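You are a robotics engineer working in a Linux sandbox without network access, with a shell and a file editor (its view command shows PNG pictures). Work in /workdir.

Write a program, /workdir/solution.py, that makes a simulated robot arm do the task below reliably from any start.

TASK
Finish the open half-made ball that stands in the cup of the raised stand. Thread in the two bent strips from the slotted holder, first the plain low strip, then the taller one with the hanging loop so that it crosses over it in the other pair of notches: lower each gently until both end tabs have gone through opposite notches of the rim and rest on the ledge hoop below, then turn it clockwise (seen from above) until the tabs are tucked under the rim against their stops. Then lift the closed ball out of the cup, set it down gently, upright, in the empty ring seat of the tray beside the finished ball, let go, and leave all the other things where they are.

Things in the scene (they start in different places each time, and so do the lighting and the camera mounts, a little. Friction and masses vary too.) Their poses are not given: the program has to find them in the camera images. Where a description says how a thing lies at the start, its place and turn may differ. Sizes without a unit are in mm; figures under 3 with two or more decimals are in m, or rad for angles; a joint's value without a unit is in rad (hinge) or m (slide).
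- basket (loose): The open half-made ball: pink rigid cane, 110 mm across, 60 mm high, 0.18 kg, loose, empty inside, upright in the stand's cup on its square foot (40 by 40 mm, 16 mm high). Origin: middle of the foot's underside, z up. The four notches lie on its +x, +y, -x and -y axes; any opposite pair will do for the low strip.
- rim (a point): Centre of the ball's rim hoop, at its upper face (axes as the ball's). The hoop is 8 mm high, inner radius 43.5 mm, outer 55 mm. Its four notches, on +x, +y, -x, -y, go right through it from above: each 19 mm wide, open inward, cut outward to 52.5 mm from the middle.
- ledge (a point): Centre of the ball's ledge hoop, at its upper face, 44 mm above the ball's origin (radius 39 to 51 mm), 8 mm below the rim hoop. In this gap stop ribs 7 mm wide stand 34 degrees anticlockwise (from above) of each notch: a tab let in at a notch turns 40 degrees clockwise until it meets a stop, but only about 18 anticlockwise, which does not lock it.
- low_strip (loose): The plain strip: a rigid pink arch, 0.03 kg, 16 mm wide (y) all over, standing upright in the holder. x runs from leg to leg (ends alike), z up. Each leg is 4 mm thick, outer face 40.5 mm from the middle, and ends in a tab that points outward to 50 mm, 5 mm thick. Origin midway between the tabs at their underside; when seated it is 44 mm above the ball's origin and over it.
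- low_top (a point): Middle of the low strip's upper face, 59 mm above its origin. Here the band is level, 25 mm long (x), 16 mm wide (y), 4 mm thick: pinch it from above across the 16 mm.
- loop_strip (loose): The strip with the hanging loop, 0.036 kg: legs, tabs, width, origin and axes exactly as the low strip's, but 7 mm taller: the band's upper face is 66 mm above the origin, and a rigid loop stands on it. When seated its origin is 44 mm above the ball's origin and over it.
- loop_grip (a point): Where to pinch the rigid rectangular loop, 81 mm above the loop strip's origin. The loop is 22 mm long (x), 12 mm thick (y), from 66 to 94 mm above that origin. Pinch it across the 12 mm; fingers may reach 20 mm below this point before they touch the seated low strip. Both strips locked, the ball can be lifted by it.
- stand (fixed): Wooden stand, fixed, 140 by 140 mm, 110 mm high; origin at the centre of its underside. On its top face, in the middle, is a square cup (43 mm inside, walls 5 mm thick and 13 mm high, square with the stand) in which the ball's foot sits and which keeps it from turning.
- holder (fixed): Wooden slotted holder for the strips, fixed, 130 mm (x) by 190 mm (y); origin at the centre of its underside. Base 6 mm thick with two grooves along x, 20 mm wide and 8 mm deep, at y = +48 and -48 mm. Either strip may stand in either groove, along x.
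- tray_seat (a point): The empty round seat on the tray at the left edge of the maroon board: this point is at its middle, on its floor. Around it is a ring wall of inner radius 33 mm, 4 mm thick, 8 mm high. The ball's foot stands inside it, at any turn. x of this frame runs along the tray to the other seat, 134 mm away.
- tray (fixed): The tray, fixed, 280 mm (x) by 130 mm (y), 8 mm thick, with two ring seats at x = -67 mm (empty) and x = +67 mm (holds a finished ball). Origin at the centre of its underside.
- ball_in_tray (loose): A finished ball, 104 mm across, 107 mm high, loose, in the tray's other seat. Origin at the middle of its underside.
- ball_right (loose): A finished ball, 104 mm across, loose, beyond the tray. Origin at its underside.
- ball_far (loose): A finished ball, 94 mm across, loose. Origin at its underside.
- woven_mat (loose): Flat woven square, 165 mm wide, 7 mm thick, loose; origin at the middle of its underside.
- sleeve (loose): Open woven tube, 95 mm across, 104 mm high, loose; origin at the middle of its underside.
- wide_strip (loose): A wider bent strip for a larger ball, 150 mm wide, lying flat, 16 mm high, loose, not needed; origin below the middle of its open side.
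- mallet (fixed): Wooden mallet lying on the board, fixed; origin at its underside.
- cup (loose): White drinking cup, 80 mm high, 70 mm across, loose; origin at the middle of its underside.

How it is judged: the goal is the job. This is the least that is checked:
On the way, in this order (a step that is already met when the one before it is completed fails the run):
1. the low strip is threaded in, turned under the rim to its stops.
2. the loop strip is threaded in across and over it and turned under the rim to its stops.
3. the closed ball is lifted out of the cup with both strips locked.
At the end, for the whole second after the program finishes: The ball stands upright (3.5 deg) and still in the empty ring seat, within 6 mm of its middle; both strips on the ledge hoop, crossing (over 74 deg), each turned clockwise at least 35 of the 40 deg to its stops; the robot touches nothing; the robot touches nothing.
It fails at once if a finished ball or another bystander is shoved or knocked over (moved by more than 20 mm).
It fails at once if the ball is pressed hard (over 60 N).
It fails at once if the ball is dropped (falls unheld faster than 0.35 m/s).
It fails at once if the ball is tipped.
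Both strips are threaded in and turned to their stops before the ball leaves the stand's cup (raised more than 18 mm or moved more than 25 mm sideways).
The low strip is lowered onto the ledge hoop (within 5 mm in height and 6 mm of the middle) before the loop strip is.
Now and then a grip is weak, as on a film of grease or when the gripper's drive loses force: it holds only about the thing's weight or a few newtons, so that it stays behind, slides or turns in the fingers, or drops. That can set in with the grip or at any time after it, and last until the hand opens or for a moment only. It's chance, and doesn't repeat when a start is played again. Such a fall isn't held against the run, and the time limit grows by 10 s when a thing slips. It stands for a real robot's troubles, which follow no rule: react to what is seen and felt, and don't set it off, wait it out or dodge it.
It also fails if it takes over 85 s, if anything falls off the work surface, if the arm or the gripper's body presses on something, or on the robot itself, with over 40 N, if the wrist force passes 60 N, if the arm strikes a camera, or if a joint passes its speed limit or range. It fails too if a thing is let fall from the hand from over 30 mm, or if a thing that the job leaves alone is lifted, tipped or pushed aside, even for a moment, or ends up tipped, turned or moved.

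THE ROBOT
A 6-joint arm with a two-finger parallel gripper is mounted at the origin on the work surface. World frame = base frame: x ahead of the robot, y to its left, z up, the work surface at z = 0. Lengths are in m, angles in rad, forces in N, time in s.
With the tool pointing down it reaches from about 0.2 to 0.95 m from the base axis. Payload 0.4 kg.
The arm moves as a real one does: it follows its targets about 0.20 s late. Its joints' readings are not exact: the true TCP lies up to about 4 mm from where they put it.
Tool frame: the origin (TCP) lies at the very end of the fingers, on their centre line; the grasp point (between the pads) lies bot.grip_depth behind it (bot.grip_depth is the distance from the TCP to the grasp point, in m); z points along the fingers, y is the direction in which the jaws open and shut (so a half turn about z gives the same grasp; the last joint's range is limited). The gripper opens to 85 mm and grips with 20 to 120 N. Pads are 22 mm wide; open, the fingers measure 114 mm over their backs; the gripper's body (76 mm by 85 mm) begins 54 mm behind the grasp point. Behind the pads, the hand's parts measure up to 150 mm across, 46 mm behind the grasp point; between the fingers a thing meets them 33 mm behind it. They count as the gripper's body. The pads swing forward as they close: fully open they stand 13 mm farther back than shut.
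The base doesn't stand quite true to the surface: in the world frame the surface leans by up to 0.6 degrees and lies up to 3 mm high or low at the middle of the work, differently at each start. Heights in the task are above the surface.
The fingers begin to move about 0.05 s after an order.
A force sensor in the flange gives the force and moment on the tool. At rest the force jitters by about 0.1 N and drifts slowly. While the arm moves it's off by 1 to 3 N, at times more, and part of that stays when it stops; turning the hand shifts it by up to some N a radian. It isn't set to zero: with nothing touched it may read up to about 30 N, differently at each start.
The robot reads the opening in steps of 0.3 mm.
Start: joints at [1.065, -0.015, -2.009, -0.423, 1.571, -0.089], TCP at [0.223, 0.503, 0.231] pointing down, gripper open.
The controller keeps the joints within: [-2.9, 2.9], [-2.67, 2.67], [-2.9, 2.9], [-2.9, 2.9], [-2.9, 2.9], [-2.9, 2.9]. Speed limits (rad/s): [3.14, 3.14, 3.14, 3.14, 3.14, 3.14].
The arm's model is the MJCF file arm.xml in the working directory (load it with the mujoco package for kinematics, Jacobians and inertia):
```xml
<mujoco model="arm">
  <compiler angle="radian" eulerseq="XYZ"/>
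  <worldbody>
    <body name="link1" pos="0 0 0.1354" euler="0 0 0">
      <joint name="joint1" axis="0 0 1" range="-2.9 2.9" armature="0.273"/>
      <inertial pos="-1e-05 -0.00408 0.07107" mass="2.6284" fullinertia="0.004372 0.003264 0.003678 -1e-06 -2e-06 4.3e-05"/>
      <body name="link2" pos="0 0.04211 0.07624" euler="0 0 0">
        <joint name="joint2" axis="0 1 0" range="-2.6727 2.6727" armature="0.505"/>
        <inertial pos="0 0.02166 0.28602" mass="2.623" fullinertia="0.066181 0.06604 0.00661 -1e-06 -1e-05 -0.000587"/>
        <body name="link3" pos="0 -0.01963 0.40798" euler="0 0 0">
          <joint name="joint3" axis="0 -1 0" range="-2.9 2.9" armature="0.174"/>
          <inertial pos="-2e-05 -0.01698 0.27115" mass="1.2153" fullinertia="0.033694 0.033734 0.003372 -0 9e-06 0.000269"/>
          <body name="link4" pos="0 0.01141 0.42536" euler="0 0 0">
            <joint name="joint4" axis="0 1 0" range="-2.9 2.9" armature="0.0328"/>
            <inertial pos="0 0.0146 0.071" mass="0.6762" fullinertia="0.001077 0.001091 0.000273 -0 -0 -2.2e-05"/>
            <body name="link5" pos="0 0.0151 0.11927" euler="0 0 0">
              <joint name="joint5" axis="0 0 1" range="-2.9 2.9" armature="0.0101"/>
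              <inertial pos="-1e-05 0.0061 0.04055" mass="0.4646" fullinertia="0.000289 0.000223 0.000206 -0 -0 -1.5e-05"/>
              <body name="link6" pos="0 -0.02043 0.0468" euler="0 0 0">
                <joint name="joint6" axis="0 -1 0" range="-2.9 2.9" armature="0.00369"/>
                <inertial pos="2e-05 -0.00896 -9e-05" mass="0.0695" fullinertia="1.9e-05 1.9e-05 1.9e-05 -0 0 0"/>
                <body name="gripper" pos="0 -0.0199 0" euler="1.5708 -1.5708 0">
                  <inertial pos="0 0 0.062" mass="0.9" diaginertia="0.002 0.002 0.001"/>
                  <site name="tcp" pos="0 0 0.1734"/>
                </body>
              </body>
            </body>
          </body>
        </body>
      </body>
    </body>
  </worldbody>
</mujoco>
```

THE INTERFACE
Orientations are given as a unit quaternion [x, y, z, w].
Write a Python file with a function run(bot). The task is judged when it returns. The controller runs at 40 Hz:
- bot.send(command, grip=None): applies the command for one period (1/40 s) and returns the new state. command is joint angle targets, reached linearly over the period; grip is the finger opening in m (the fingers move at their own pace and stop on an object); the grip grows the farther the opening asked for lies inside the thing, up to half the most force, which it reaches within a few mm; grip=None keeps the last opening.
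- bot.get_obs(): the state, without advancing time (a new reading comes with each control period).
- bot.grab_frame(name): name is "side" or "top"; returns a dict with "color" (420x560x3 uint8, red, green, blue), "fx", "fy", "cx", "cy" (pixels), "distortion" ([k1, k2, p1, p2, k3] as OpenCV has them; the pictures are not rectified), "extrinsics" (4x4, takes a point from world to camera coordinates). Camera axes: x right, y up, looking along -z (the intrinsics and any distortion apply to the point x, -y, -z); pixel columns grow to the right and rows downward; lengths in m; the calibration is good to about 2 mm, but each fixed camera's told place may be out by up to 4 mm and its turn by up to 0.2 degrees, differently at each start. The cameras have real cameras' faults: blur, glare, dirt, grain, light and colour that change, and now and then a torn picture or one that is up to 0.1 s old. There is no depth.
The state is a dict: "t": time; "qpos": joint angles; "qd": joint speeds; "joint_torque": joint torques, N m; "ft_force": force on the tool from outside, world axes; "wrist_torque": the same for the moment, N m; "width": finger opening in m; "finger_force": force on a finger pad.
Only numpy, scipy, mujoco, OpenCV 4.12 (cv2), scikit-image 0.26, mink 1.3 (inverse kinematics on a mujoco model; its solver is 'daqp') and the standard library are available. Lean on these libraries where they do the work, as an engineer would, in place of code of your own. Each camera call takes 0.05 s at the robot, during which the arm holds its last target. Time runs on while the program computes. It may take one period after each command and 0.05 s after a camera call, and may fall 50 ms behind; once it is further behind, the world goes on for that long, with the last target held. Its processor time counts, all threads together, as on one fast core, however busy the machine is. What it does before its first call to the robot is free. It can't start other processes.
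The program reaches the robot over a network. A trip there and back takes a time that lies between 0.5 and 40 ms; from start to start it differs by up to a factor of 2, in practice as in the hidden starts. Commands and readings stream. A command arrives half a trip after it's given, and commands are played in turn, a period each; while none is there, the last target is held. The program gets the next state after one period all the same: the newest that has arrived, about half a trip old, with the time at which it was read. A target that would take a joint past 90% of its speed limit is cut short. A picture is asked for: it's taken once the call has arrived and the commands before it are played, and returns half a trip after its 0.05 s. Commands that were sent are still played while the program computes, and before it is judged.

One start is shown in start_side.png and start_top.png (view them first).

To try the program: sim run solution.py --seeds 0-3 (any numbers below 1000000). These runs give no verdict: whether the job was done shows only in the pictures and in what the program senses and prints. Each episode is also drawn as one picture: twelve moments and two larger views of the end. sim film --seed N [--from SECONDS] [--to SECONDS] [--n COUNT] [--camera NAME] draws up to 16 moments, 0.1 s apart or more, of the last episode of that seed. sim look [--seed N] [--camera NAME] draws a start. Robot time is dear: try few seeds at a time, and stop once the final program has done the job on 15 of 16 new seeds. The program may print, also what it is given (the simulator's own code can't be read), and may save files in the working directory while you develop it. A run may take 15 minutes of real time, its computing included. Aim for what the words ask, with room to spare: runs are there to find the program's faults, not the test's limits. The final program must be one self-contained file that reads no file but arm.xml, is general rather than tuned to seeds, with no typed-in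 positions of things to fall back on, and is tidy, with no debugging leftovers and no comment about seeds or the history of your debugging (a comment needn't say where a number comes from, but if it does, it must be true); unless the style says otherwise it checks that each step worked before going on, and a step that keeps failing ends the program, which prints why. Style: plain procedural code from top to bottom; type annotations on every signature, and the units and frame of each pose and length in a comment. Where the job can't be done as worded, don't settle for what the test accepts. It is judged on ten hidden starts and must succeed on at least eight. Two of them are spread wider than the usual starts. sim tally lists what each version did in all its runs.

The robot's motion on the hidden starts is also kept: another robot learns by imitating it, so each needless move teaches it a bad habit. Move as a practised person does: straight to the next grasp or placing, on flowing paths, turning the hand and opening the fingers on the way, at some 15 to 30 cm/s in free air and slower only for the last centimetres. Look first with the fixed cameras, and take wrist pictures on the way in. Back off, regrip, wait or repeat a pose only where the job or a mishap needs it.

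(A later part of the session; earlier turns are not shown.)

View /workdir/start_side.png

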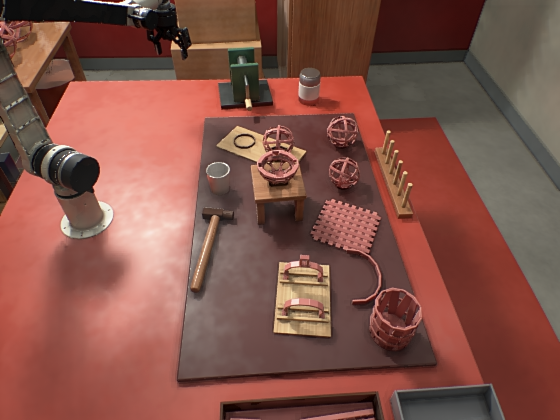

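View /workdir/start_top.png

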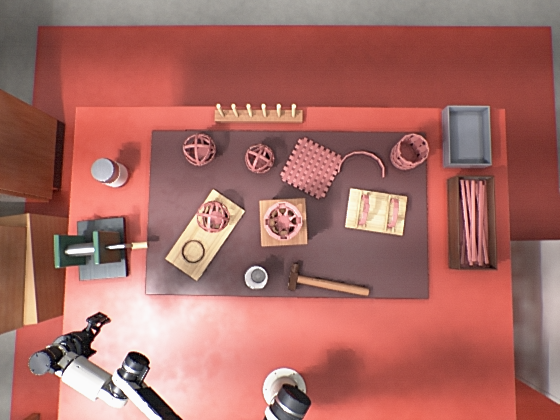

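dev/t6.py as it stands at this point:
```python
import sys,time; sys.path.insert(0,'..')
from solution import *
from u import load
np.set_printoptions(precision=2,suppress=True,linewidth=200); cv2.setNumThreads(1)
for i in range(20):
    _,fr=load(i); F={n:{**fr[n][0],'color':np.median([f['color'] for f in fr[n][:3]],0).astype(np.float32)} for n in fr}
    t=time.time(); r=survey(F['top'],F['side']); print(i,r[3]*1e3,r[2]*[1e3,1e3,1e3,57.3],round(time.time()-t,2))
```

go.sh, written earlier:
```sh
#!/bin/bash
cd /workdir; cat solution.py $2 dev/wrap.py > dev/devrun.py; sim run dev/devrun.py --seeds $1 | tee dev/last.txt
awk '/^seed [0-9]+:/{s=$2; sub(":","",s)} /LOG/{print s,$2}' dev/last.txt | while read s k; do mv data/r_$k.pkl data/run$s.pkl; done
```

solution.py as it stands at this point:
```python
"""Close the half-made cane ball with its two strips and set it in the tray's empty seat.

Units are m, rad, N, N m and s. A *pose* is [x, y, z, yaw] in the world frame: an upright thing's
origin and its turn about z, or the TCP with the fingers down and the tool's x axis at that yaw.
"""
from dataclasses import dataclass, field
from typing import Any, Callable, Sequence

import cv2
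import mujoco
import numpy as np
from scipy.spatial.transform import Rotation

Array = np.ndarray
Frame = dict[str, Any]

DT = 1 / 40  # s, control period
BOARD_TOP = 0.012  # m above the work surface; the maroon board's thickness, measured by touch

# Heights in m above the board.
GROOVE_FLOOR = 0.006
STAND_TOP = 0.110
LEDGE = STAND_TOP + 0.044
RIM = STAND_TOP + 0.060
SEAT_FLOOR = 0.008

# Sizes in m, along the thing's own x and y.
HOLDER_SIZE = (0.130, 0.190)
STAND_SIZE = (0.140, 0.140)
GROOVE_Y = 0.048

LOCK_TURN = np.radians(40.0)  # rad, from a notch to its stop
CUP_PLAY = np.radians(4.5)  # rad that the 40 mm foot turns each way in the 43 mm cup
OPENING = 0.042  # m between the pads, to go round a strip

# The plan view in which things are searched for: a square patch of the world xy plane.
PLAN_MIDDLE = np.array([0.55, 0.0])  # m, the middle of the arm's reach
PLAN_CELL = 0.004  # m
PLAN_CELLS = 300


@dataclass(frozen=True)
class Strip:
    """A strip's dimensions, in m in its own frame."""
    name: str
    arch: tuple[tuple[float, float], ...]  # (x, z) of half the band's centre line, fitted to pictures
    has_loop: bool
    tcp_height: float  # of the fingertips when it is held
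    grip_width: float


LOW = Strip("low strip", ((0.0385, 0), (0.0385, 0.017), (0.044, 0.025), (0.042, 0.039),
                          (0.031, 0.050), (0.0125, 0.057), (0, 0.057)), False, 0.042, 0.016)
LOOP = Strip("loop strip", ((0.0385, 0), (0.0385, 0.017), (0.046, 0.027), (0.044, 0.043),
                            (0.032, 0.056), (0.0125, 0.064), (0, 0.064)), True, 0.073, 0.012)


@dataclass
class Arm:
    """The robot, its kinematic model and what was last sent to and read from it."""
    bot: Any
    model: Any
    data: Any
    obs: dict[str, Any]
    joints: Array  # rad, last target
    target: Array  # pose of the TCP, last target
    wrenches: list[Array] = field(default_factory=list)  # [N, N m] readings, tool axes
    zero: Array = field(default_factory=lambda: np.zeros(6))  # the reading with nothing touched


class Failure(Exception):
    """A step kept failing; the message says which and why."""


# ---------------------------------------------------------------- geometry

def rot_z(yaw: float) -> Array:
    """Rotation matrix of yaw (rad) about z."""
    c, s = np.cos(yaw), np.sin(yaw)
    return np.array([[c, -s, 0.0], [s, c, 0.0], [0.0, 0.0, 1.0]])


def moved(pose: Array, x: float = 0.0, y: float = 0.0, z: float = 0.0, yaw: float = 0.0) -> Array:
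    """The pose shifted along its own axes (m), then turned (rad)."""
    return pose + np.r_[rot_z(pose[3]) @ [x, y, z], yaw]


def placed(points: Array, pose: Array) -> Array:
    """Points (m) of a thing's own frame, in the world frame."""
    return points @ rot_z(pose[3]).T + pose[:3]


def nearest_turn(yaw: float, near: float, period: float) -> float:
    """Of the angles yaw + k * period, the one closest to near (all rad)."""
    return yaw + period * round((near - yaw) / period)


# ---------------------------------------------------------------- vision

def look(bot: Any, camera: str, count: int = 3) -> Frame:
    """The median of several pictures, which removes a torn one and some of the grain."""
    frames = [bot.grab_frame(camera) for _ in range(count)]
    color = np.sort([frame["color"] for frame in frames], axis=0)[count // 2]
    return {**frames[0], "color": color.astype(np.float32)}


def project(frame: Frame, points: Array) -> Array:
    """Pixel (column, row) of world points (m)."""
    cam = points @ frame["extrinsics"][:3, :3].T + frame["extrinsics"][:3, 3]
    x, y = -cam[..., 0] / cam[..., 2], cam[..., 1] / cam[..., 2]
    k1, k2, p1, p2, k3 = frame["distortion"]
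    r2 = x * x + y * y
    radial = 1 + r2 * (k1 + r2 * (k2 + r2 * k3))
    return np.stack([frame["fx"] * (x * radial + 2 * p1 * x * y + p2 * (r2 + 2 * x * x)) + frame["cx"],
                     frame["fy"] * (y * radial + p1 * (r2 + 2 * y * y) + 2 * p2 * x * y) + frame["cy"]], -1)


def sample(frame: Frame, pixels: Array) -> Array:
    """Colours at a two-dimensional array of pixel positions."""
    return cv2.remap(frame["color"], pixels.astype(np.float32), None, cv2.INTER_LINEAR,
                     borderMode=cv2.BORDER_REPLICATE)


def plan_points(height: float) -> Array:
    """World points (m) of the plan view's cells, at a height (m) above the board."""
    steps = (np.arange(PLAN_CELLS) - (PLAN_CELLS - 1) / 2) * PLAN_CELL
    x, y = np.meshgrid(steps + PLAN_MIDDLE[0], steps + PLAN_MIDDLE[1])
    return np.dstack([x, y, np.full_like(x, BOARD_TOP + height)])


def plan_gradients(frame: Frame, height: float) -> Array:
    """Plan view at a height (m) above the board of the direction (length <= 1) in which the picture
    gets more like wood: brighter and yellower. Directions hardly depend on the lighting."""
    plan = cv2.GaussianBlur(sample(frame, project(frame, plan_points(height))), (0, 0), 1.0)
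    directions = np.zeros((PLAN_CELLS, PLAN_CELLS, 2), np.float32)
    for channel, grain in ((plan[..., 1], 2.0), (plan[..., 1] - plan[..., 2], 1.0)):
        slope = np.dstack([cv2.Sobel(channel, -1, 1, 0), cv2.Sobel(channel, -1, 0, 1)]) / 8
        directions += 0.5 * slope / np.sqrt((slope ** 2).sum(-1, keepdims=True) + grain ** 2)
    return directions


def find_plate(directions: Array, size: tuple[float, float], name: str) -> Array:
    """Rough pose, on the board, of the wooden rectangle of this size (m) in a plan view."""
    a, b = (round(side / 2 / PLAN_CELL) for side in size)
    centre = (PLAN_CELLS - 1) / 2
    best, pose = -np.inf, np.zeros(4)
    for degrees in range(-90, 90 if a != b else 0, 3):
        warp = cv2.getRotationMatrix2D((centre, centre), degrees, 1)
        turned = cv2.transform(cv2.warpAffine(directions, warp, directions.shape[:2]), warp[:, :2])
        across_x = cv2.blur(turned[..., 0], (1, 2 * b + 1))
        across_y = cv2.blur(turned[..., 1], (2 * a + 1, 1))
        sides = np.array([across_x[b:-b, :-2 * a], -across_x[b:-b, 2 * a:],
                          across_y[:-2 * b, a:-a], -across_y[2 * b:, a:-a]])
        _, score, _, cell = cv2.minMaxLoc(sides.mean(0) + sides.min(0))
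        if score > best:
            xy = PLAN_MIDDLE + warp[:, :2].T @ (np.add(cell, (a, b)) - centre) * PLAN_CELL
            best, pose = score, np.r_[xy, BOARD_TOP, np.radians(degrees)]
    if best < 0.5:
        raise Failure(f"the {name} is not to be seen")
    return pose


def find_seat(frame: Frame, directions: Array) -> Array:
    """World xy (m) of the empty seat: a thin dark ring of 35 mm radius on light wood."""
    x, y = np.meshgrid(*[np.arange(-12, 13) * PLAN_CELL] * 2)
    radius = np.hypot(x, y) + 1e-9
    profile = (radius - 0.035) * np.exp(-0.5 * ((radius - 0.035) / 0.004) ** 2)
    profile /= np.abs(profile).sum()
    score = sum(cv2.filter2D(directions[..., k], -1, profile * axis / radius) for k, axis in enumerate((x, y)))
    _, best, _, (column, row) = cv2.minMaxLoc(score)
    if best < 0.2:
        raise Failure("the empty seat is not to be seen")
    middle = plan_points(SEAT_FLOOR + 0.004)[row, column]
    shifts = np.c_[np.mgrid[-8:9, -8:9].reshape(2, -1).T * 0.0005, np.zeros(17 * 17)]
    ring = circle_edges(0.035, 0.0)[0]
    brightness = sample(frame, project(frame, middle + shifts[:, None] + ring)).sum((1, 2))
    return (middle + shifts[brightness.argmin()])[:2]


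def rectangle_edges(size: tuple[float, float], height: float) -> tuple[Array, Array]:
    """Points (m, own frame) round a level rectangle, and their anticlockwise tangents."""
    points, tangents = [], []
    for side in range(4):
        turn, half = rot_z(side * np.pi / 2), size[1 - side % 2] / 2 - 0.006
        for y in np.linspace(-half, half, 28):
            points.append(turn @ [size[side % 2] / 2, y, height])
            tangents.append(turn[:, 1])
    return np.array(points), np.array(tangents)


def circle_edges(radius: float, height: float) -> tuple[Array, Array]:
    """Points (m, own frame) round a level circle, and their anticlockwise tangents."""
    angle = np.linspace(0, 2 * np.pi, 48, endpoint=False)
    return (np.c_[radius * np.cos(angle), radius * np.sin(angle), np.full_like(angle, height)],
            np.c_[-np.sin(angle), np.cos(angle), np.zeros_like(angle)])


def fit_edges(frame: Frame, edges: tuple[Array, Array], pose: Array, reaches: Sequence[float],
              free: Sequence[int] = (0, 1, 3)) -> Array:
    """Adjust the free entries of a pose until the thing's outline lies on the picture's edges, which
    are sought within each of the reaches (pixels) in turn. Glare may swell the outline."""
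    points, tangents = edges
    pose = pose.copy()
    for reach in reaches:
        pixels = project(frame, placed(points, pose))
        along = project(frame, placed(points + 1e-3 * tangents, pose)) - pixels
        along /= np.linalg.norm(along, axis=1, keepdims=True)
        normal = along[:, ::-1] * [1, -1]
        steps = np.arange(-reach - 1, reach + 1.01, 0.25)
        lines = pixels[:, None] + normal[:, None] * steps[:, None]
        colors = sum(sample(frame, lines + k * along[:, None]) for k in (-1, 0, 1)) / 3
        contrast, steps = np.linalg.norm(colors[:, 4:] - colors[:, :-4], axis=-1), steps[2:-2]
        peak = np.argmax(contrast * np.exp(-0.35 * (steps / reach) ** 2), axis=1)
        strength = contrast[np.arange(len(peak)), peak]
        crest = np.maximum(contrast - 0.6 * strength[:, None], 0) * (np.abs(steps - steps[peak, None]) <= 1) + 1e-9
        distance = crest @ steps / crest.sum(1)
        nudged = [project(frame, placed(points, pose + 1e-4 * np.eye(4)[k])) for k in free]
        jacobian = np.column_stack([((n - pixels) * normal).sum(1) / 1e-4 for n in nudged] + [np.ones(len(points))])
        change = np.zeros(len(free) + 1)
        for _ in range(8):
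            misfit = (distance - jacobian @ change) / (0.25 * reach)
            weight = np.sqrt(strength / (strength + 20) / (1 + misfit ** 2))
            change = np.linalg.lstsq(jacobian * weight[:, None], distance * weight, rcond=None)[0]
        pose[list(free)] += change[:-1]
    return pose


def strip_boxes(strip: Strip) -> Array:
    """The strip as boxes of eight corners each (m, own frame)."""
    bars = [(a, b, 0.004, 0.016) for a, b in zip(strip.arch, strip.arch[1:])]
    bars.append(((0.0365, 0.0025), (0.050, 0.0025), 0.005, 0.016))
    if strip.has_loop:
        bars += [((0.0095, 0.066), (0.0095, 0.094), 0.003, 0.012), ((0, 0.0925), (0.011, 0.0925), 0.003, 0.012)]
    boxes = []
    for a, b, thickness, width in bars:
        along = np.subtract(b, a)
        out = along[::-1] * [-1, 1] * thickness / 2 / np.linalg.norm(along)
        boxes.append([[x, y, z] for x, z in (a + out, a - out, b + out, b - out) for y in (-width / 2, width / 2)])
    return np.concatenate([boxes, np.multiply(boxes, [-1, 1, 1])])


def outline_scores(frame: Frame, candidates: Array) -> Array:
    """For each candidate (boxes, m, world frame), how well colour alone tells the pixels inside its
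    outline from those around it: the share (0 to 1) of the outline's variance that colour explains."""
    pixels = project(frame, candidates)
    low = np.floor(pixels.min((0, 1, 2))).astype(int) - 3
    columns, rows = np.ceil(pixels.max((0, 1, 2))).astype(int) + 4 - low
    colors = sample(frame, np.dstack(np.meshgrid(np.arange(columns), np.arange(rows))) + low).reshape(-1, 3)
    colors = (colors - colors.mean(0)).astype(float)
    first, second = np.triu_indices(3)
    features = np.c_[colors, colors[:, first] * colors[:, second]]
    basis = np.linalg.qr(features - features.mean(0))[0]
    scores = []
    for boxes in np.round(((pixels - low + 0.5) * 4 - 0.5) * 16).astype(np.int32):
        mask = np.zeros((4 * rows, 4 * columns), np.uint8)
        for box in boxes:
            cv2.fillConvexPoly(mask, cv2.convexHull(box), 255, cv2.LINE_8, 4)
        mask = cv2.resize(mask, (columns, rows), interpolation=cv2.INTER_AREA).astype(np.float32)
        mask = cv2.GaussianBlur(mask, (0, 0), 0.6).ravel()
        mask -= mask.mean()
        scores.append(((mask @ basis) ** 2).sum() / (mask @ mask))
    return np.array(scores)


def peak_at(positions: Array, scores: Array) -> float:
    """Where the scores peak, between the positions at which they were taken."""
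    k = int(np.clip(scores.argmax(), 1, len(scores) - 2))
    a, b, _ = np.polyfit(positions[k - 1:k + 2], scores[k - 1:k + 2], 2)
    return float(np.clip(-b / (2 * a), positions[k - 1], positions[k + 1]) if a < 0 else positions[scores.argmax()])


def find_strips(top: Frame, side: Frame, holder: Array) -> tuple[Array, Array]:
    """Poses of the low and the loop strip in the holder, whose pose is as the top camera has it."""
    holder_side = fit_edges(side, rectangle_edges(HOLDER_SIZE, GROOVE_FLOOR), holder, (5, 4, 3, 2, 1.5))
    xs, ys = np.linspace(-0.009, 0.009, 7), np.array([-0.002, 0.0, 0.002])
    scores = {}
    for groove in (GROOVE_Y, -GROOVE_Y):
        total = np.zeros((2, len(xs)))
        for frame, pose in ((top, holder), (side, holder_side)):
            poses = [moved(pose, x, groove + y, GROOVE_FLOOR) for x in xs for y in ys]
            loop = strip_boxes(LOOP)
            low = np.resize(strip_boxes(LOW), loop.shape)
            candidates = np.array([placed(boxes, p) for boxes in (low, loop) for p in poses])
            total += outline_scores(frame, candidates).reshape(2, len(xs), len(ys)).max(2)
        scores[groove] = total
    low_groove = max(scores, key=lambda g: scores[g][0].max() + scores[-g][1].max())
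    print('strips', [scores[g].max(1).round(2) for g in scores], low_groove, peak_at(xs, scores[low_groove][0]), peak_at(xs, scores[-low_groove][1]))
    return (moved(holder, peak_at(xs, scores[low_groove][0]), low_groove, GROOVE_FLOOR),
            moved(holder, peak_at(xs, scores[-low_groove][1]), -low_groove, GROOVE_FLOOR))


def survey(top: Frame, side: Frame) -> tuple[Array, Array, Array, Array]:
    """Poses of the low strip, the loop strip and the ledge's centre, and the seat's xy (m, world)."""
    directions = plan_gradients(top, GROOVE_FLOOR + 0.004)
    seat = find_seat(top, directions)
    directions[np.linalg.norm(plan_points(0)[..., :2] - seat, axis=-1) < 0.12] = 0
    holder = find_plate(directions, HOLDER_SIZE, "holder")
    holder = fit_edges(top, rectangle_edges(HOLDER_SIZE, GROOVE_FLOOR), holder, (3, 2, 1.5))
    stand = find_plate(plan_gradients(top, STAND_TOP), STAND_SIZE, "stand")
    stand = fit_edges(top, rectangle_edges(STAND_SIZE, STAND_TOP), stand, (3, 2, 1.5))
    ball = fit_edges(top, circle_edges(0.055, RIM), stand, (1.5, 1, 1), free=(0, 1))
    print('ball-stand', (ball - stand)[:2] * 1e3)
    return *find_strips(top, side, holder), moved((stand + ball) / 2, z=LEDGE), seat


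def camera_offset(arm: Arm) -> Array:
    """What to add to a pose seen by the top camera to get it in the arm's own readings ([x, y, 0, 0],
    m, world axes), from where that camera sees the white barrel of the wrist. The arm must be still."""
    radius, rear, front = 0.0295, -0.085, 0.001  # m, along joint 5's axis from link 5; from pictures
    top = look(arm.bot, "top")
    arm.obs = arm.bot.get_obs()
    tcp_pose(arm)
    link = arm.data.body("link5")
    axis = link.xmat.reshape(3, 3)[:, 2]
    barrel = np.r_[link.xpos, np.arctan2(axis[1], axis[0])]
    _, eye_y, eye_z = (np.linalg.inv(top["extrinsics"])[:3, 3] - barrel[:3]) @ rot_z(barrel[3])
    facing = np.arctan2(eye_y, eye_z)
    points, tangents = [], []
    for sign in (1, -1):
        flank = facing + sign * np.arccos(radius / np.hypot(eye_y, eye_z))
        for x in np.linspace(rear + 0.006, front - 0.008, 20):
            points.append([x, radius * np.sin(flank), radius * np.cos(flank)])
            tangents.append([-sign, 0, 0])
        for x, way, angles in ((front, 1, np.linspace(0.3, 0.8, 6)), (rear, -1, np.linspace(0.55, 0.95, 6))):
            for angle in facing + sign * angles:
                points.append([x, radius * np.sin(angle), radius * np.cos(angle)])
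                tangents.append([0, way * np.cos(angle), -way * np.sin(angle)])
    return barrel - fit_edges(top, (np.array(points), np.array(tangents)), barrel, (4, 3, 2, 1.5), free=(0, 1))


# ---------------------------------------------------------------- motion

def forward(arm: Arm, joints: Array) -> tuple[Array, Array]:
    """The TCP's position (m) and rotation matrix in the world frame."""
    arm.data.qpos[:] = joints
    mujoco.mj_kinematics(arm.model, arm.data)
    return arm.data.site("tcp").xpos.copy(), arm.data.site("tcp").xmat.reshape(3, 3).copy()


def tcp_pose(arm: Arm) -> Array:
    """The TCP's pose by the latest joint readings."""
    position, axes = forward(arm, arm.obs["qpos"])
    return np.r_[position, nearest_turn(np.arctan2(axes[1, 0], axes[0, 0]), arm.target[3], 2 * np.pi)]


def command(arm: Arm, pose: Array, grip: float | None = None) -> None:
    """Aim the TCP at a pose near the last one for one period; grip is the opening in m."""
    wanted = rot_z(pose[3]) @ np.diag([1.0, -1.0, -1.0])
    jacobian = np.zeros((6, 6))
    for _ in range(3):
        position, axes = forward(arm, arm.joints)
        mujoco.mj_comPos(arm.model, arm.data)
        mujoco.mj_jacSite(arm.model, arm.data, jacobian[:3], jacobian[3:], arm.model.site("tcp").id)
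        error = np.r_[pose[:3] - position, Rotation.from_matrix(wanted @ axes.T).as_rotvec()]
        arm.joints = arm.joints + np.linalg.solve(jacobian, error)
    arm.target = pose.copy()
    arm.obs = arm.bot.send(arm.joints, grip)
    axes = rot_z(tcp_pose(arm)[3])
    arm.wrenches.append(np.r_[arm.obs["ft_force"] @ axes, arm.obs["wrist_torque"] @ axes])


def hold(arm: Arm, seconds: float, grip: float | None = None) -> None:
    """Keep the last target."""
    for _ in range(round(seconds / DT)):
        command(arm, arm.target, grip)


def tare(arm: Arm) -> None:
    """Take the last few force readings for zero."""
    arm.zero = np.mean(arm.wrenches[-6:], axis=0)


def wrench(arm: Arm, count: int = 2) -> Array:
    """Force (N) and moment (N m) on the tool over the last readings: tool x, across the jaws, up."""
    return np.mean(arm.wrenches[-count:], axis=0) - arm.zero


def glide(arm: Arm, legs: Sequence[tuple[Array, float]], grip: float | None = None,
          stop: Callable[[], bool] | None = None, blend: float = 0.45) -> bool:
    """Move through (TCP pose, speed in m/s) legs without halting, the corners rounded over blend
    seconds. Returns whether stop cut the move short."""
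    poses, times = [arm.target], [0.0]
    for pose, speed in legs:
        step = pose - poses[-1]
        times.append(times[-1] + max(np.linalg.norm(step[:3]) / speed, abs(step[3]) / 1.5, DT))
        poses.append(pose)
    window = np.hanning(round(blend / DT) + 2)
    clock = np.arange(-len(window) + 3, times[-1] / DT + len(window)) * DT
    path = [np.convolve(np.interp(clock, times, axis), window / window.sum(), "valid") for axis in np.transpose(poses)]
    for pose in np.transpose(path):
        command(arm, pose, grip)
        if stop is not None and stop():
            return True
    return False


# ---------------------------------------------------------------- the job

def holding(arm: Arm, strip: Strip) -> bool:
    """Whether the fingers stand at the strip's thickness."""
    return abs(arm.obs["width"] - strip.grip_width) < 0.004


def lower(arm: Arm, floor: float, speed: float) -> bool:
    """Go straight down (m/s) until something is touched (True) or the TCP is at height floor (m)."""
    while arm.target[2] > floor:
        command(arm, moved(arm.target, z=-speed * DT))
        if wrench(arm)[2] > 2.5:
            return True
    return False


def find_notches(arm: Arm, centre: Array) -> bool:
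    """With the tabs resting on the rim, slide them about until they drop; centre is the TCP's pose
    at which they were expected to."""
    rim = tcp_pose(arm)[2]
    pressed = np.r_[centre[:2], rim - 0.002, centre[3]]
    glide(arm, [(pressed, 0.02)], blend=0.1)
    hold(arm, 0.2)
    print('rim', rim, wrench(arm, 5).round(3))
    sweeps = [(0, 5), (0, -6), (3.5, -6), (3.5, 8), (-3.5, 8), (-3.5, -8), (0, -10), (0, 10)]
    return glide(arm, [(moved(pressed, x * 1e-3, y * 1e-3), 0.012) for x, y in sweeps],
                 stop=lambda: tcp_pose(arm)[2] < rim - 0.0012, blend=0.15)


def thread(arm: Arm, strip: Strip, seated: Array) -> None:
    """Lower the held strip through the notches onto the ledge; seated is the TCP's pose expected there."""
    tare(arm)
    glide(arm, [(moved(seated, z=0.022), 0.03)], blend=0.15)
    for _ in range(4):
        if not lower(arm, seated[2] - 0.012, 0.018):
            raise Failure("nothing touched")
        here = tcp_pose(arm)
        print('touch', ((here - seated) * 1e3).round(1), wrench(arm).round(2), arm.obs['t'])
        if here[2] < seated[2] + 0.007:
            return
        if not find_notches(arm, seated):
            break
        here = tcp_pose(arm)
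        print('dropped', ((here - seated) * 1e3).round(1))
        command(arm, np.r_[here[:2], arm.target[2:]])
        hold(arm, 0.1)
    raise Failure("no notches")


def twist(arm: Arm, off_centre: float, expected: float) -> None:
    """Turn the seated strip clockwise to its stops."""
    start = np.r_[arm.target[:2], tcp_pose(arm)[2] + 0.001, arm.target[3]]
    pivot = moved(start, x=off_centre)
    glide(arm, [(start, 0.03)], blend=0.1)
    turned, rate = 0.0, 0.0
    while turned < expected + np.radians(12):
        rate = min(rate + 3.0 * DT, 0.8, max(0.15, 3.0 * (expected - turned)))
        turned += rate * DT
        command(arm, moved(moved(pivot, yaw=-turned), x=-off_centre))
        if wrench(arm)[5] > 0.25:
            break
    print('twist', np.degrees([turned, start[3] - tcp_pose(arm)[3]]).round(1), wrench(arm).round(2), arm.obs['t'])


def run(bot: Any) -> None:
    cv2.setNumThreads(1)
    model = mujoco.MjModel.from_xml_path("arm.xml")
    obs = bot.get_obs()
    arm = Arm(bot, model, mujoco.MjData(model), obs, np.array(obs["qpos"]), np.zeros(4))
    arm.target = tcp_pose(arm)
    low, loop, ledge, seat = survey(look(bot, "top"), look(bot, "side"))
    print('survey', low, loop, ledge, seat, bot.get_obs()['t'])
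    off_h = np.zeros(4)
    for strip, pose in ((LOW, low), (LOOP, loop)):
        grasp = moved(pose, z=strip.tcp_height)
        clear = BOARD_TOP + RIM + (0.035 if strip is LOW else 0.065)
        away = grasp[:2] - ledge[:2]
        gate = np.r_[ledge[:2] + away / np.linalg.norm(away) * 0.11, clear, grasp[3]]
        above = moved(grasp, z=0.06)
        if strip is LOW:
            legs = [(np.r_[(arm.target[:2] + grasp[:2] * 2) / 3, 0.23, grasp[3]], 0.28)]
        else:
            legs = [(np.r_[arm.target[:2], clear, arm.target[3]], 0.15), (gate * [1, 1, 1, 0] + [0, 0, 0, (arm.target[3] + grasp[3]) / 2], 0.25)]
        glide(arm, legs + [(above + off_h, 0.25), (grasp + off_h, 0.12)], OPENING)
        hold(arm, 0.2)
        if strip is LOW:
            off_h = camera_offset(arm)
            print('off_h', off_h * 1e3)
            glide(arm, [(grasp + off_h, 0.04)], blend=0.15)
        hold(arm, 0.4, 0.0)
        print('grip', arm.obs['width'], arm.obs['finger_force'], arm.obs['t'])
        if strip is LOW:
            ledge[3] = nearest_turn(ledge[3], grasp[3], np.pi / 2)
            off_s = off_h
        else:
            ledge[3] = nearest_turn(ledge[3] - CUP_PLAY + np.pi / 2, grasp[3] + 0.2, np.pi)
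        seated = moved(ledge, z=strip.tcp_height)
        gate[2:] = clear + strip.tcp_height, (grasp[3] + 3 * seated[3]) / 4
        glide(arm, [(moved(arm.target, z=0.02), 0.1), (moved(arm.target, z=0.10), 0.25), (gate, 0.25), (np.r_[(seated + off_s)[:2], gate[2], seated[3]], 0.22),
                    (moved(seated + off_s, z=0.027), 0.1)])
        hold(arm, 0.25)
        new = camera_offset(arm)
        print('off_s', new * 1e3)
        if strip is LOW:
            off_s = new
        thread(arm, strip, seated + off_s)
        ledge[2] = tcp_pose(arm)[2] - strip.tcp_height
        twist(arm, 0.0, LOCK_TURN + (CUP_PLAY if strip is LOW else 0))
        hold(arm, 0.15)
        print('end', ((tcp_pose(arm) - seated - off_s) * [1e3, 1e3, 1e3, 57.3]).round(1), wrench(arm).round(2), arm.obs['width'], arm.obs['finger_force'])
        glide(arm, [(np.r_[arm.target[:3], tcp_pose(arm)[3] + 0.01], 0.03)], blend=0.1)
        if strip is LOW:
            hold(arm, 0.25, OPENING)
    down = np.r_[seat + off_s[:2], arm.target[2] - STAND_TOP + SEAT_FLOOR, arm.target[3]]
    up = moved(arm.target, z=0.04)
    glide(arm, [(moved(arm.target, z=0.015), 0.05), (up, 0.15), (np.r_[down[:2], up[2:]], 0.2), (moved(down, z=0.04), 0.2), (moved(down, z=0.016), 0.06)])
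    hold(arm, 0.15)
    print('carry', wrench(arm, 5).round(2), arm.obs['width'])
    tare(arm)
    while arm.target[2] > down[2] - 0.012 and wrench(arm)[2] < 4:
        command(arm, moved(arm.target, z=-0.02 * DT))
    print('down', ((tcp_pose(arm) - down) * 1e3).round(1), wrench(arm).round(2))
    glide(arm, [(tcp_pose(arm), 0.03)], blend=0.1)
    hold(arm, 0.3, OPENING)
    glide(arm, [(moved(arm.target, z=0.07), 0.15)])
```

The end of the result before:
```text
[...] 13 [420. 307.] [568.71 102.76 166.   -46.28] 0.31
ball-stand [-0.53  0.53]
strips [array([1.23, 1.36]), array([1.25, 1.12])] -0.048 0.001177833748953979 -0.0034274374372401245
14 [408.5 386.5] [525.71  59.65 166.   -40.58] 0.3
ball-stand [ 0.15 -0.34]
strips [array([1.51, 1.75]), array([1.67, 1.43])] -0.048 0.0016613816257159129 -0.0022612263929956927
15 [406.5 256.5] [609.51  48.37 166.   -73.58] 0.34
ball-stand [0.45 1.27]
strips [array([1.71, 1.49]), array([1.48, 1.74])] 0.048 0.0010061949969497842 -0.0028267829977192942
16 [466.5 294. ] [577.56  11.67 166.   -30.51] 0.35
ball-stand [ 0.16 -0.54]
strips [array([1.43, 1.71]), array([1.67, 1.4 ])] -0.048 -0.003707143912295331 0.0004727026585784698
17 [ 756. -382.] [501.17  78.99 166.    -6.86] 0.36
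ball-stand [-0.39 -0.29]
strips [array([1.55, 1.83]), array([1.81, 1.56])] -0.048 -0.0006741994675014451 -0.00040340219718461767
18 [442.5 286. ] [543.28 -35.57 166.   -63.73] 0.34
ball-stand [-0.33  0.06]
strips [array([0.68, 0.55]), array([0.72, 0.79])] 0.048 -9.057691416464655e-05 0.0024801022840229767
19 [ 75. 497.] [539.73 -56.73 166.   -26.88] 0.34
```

```bash
cd /workdir; python - <<'E'
s=open('solution.py').read()
a=s.index('def find_seat'); b=s.index('def rectangle_edges')
s=s[:a]+'''def find_seat(frame: Frame) -> Array:
    """World xy (m) of the empty seat: a thin ring of 35 mm radius, darker than what lies on either side."""
    points = plan_points(SEAT_FLOOR + 0.004)
    green = np.ascontiguousarray(sample(frame, project(frame, points))[..., 1])
    score = np.zeros_like(green)
    spokes = circle_edges(1.0, 0.0)[0][::2]
    for x, y, _ in spokes / PLAN_CELL:
        inside, ring, outside = (cv2.warpAffine(green, np.array([[1, 0, -r * x], [0, 1, -r * y]]), green.shape)
                                 for r in (0.027, 0.035, 0.043))
        score += np.clip((np.minimum(inside, outside) - ring) / 15, -1, 1) / len(spokes)
    _, best, _, (column, row) = cv2.minMaxLoc(score)
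    if best < 0.3:
        raise Failure("the empty seat is not to be seen")
    s2=score.copy(); s2[row-5:row+6,column-5:column+6]=0; print('ring',best,s2.max())
    centres = points[row, column] + np.c_[np.mgrid[-8:9, -8:9].reshape(2, -1).T * 0.0005, np.zeros(17 * 17)]
    return centres[sample(frame, project(frame, centres[:, None] + 0.035 * spokes)).sum((1, 2)).argmin(), :2]


'''+s[b:]
s=s.replace("find_seat(top, directions)","find_seat(top)")
open('solution.py','w').write(s)
E
cd dev; OMP_NUM_THREADS=1 python t6.py | grep -v -e ball -e strips | paste - -; sed -i "/s2=score.copy/d" ../solution.py; ./go.sh 0-3
```

```text
ring 1.0000001192092896 0.27388394	0 [425.  337.5] [532.92 142.42 166.   -52.86] 0.38
ring 1.0000001192092896 0.29443547	1 [421. 287.] [582.72  25.14 166.   -50.81] 0.39
ring 1.0000001192092896 0.26846454	2 [402. 297.] [634.51  78.47 166.   -47.88] 0.38
ring 1.0000001192092896 0.26167604	3 [494.5 335.5] [560.21  36.34 166.   -31.79] 0.37
ring 1.0000001192092896 0.366014	4 [429.5 297. ] [523.09  72.53 166.   -85.84] 0.31
ring 1.0000001192092896 0.29473633	5 [423.  314.5] [544.37   6.8  166.   -29.63] 0.23
ring 1.0000001192092896 0.2841284	6 [435.  353.5] [528.43  -5.51 166.   -82.13] 0.29
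ring 0.9874170422554016 0.25598398	7 [418.5 310.5] [581.7   70.6  166.   -10.91] 0.39
ring 0.9888241291046143 0.61524856	8 [483.5 391.5] [608.54  50.63 166.   -56.37] 0.32
ring 1.0000001192092896 0.2852476	9 [456.5 291.5] [497.63  22.1  166.   -69.78] 0.33
ring 1.0000001192092896 0.34098312	10 [449.5 286.5] [567.37 -65.44 166.   -28.03] 0.24
ring 1.0000001192092896 0.26787055	11 [552.  339.5] [527.7   20.42 166.   -66.  ] 0.24
ring 1.0000001192092896 0.2926277	12 [452.5 310. ] [583.6  138.14 166.   -86.33] 0.24
ring 1.0000001192092896 0.31768104	13 [420.  307.5] [568.71 102.76 166.   -46.28] 0.37
ring 1.0000001192092896 0.28967786	14 [408.5 386.5] [525.71  59.65 166.   -40.58] 0.26
ring 1.0000001192092896 0.47698042	15 [406.5 256.5] [609.51  48.37 166.   -73.58] 0.26
ring 1.0000001192092896 0.56653893	16 [466.5 294. ] [577.56  11.67 166.   -30.51] 0.25
ring 1.0000001192092896 0.3644139	17 [480.  318.5] [501.17  78.99 166.    -6.86] 0.25
ring 1.0000001192092896 0.28612223	18 [442.5 285.5] [543.28 -35.57 166.   -63.73] 0.26
ring 0.9876741766929626 0.4004367	19 [465. 236.] [539.73 -56.73 166.   -26.88] 0.4
seed 0: ran (24.59 s, 0.2 s of it while the program computed)
  peaks (forces smoothed over 0.04 s; joint_speed as a share of its limit): {'wrist_N': 9.77, 'joint_speed': 0.58}
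  printed:
    ball-stand [ 0.7629 -0.5423]
    strips [array([1.71, 1.46]), array([1.59, 1.82])] 0.048 0.0021983408338573833 0.0027915724509370997
    survey [ 0.4769 -0.2666  0.018  -0.2362] [ 0.455  -0.36    0.018  -0.2362] [ 0.5827  0.0251  0.166  -0.8868] [0.421 0.287] 0.6417
    off_h [-1.0623 -2.8027  0.      0.    ]
    grip 0.014085 58.396886427362915 5.7417
    off_s [-1.8161 -1.122   0.      0.    ]
    touch [ 0.5 -0.2  1.5 -0.1] [-0.35 -0.95  3.29 -0.17  0.16 -0.  ] 10.5917
    twist [49.  46.8] [-6.19 -4.56  7.18 -0.39  0.29  0.25] 13.0417
    end [  0.4   0.4   1.4 -47.9] [-6.51 -6.12  7.72 -0.62  0.26  0.35] 0.014085 59.24177045746461
    grip 0.010642 59.5492472872138 17.1167
    off_s [-2.1186 -1.0163  0.      0.    ]
    EXC Traceback (most recent call last):
      File "/workdir/dev/devrun.py", line 536, in run
        _run(b)
        ~~~~^^^
      File "/workdir/dev/devrun.py", line 502, in run
        thread(arm, strip, seated + off_s)
        ~~~~~~^^^^^^^^^^^^^^^^^^^^^^^^^^^^
      File "/workdir/dev/devrun.py", line 432, in thread
        raise Failure("nothing touched")
    program.Failure: nothing touched
    
    LOG 169539
seed 1: ran (37.93 s, 0.42 s of it while the program computed)
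  peaks (forces smoothed over 0.04 s; joint_speed as a share of its limit): {'wrist_N': 15.02, 'joint_speed': 0.37}
  printed:
    ball-stand [1.3097 0.2134]
    strips [array([1.39, 1.64]), array([1.57, 1.32])] -0.048 -0.0009295762946358526 -0.0020102457222936267
    survey [ 0.5557 -0.3326  0.018   0.2242] [ 0.5333 -0.2392  0.018   0.2242] [ 0.5329  0.1424  0.166  -0.9226] [0.425  0.3375] 0.8167
    off_h [ 6.8637 -6.0187  0.      0.    ]
    grip 0.014085 58.39633608128679 6.425
    off_s [ 6.0915 -4.1293  0.      0.    ]
    touch [ 0.6  0.1 14.7  0.1] [-0.55  0.64  2.92  0.14  0.22 -0.01] 11.1583
    rim 0.22268124429710462 [ 0.024 -0.23   2.133  0.     0.202  0.003]
    dropped [-0.3 -0.6 11.   2. ]
    touch [ 0.5 -0.7 10.8 -1.2] [-0.61  0.34  3.19  0.08  0.35 -0.01] 12.2083
    rim 0.21875907913925602 [-1.157  0.291  8.262  0.027  0.552  0.004]
    dropped [ 0.5 -0.5  8.6 -4. ]
    touch [ 0.5 -0.5  8.7 -3.8] [-1.04  0.33  7.43  0.05  0.54 -0.  ] 12.9083
    rim 0.21666385513198053 [-1.214  0.515  6.466  0.065  0.589  0.   ]
    dropped [ 0.5  5.7  6.6 -2. ]
    touch [ 1.1  5.8 -0.4 -3.1] [-1.13  0.03  3.54  0.08  0.2  -0.01] 17.0083
    twist [45.3 43. ] [ 5.54 -4.63  6.3  -0.27  0.24  0.26] 19.0583
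    end [  0.5   6.3  -0.5 -44.3] [ 4.72 -5.09  6.8  -0.37  0.41  0.32] 0.014085 60.035984025671496
    grip 0.010642 59.66483652591705 23.0333
    off_s [ 5.975  -4.0229  0.      0.    ]
    touch [ 0.4  0.1  0.5 -0.2] [ 0.11 -0.91  3.94 -0.3   0.15 -0.01] 28.5167
    twist [41.  38.8] [ 1.9   7.01  5.82  0.04 -0.02  0.25] 30.4667
    end [  0.5  -0.    0.5 -40. ] [ 2.16  6.88  5.93  0.04 -0.01  0.25] 0.010642 60.28763249516487
    carry [ 2.1   6.52 -2.25  0.02 -0.01  0.11] 0.010642
    down [ 0.6  0.3 -0.3  0.6] [ 1.14 -0.37  4.42 -0.06 -0.05  0.01]
    LOG 22007
seed 2: ran (23.94 s, 0.23 s of it while the program computed)
  peaks (forces smoothed over 0.04 s; joint_speed as a share of its limit): {'wrist_N': 16.27, 'joint_speed': 0.2}
  printed:
    ball-stand [-0.1039 -0.5729]
    strips [array([1.58, 1.39]), array([1.66, 1.77])] 0.048 0.0035118437294057595 -0.0005151634148320113
    survey [ 0.5854 -0.1652  0.018  -0.2466] [ 0.5581 -0.2573  0.018  -0.2466] [ 0.5444  0.0068  0.166  -0.517 ] [0.423  0.3145] 0.6917
    off_h [ 0.1564 -0.4945  0.      0.    ]
    grip 0.014085 58.387388217961416 5.5833
    off_s [-1.0616  0.1018  0.      0.    ]
    touch [ 3.2 -2.3 30.4 -0.7] [ 0.29 -0.25  4.52 -0.08  0.07 -0.  ] 8.625
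    rim 0.238442949968437 [ 1.227  0.498  3.491  0.078 -0.174 -0.007]
    dropped [ 5.6  2.1 28.8 -1.8]
    touch [ 7.3  1.6 21.7 -0.3] [-0.98 -1.28  3.4  -0.32 -0.02 -0.01] 13.275
    rim 0.22972112791973232 [ 1.703  1.408 -7.319  0.306 -0.558 -0.011]
    dropped [-0.1  2.4 17.   2.7]
    touch [ 1.9  0.7 15.8 -2.5] [-1.7  -1.16  3.15 -0.23  0.2  -0.02] 14.825
    rim 0.2238405055676976 [-0.532 -0.028  3.986 -0.025  0.035 -0.01 ]
    dropped [-1.3  2.  14.4 -3.7]
    touch [-0.   1.2 13.7 -1.1] [ 2.99 -3.24  2.82 -0.78 -0.87 -0.01] 20.225
    rim 0.22167650852930534 [ 1.83  -3.433  3.914 -0.714 -0.613 -0.016]
    dropped [-1.5 -3.1 12.4  0.3]
    EXC Traceback (most recent call last):
      File "/workdir/dev/devrun.py", line 536, in run
        _run(b)
        ~~~~^^^
      File "/workdir/dev/devrun.py", line 502, in run
        thread(arm, strip, seated + off_s)
        ~~~~~~^^^^^^^^^^^^^^^^^^^^^^^^^^^^
      File "/workdir/dev/devrun.py", line 443, in thread
        raise Failure("no notches")
    program.Failure: no notches
    
    LOG 302460
seed 3: ran (32.19 s, 0.22 s of it while the program computed)
  peaks (forces smoothed over 0.04 s; joint_speed as a share of its limit): {'wrist_N': 14.07, 'joint_speed': 0.45}
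  printed:
    ball-stand [-1.0028  0.118 ]
    strips [array([1.56, 1.79]), array([1.79, 1.53])] -0.048 -0.0003629688063289741 -0.00215522520796005
    survey [ 0.4751 -0.3444  0.018  -0.2083] [ 0.4932 -0.2501  0.018  -0.2083] [ 0.5231  0.0725  0.166  -1.498 ] [0.4295 0.297 ] 0.6083
    off_h [ 1.6796 -0.1869  0.      0.    ]
    grip 0.014085 58.429171621537535 5.925
    off_s [0.7092 1.2851 0.     0.    ]
    touch [0.6 0.  0.5 0.1] [-1.5   0.37  3.71  0.01  0.3   0.  ] 11.2
    twist [46.  43.8] [-0.86  3.6   6.28 -0.06  0.15  0.25] 13.3
    end [  0.3  -0.4   0.3 -45. ] [-0.85  4.41  6.29 -0.04  0.12  0.24] 0.014085 59.12606374185998
    grip 0.010642 59.52916827052832 17.025
    off_s [0.0625 1.4626 0.     0.    ]
    touch [0.5 0.1 1.4 4.9] [ 0.03 -1.14  3.89 -0.3   0.11  0.05] 22.225
    twist [45.1 43. ] [-4.38 -2.57  7.33 -0.64  0.15  0.28] 24.65
    end [  0.3   1.2   1.5 -44. ] [-3.6  -2.48  7.48 -0.61  0.04  0.6 ] 0.010642 60.712824147194624
    carry [-4.69 -0.39 -2.72 -0.02  0.07 -0.01] 0.010329000000000001
    down [ 0.8  0.6 -0.7  1.8] [ 0.57 -0.46  4.29 -0.03 -0.07  0.  ]
    LOG 46638
seed 0 drawn, picture: /workdir/pics/film_26_0.png
seed 1 drawn, picture: /workdir/pics/film_26_1.png
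seed 2 drawn, picture: /workdir/pics/film_26_2.png
seed 3 drawn, picture: /workdir/pics/film_26_3.png
4 run
```

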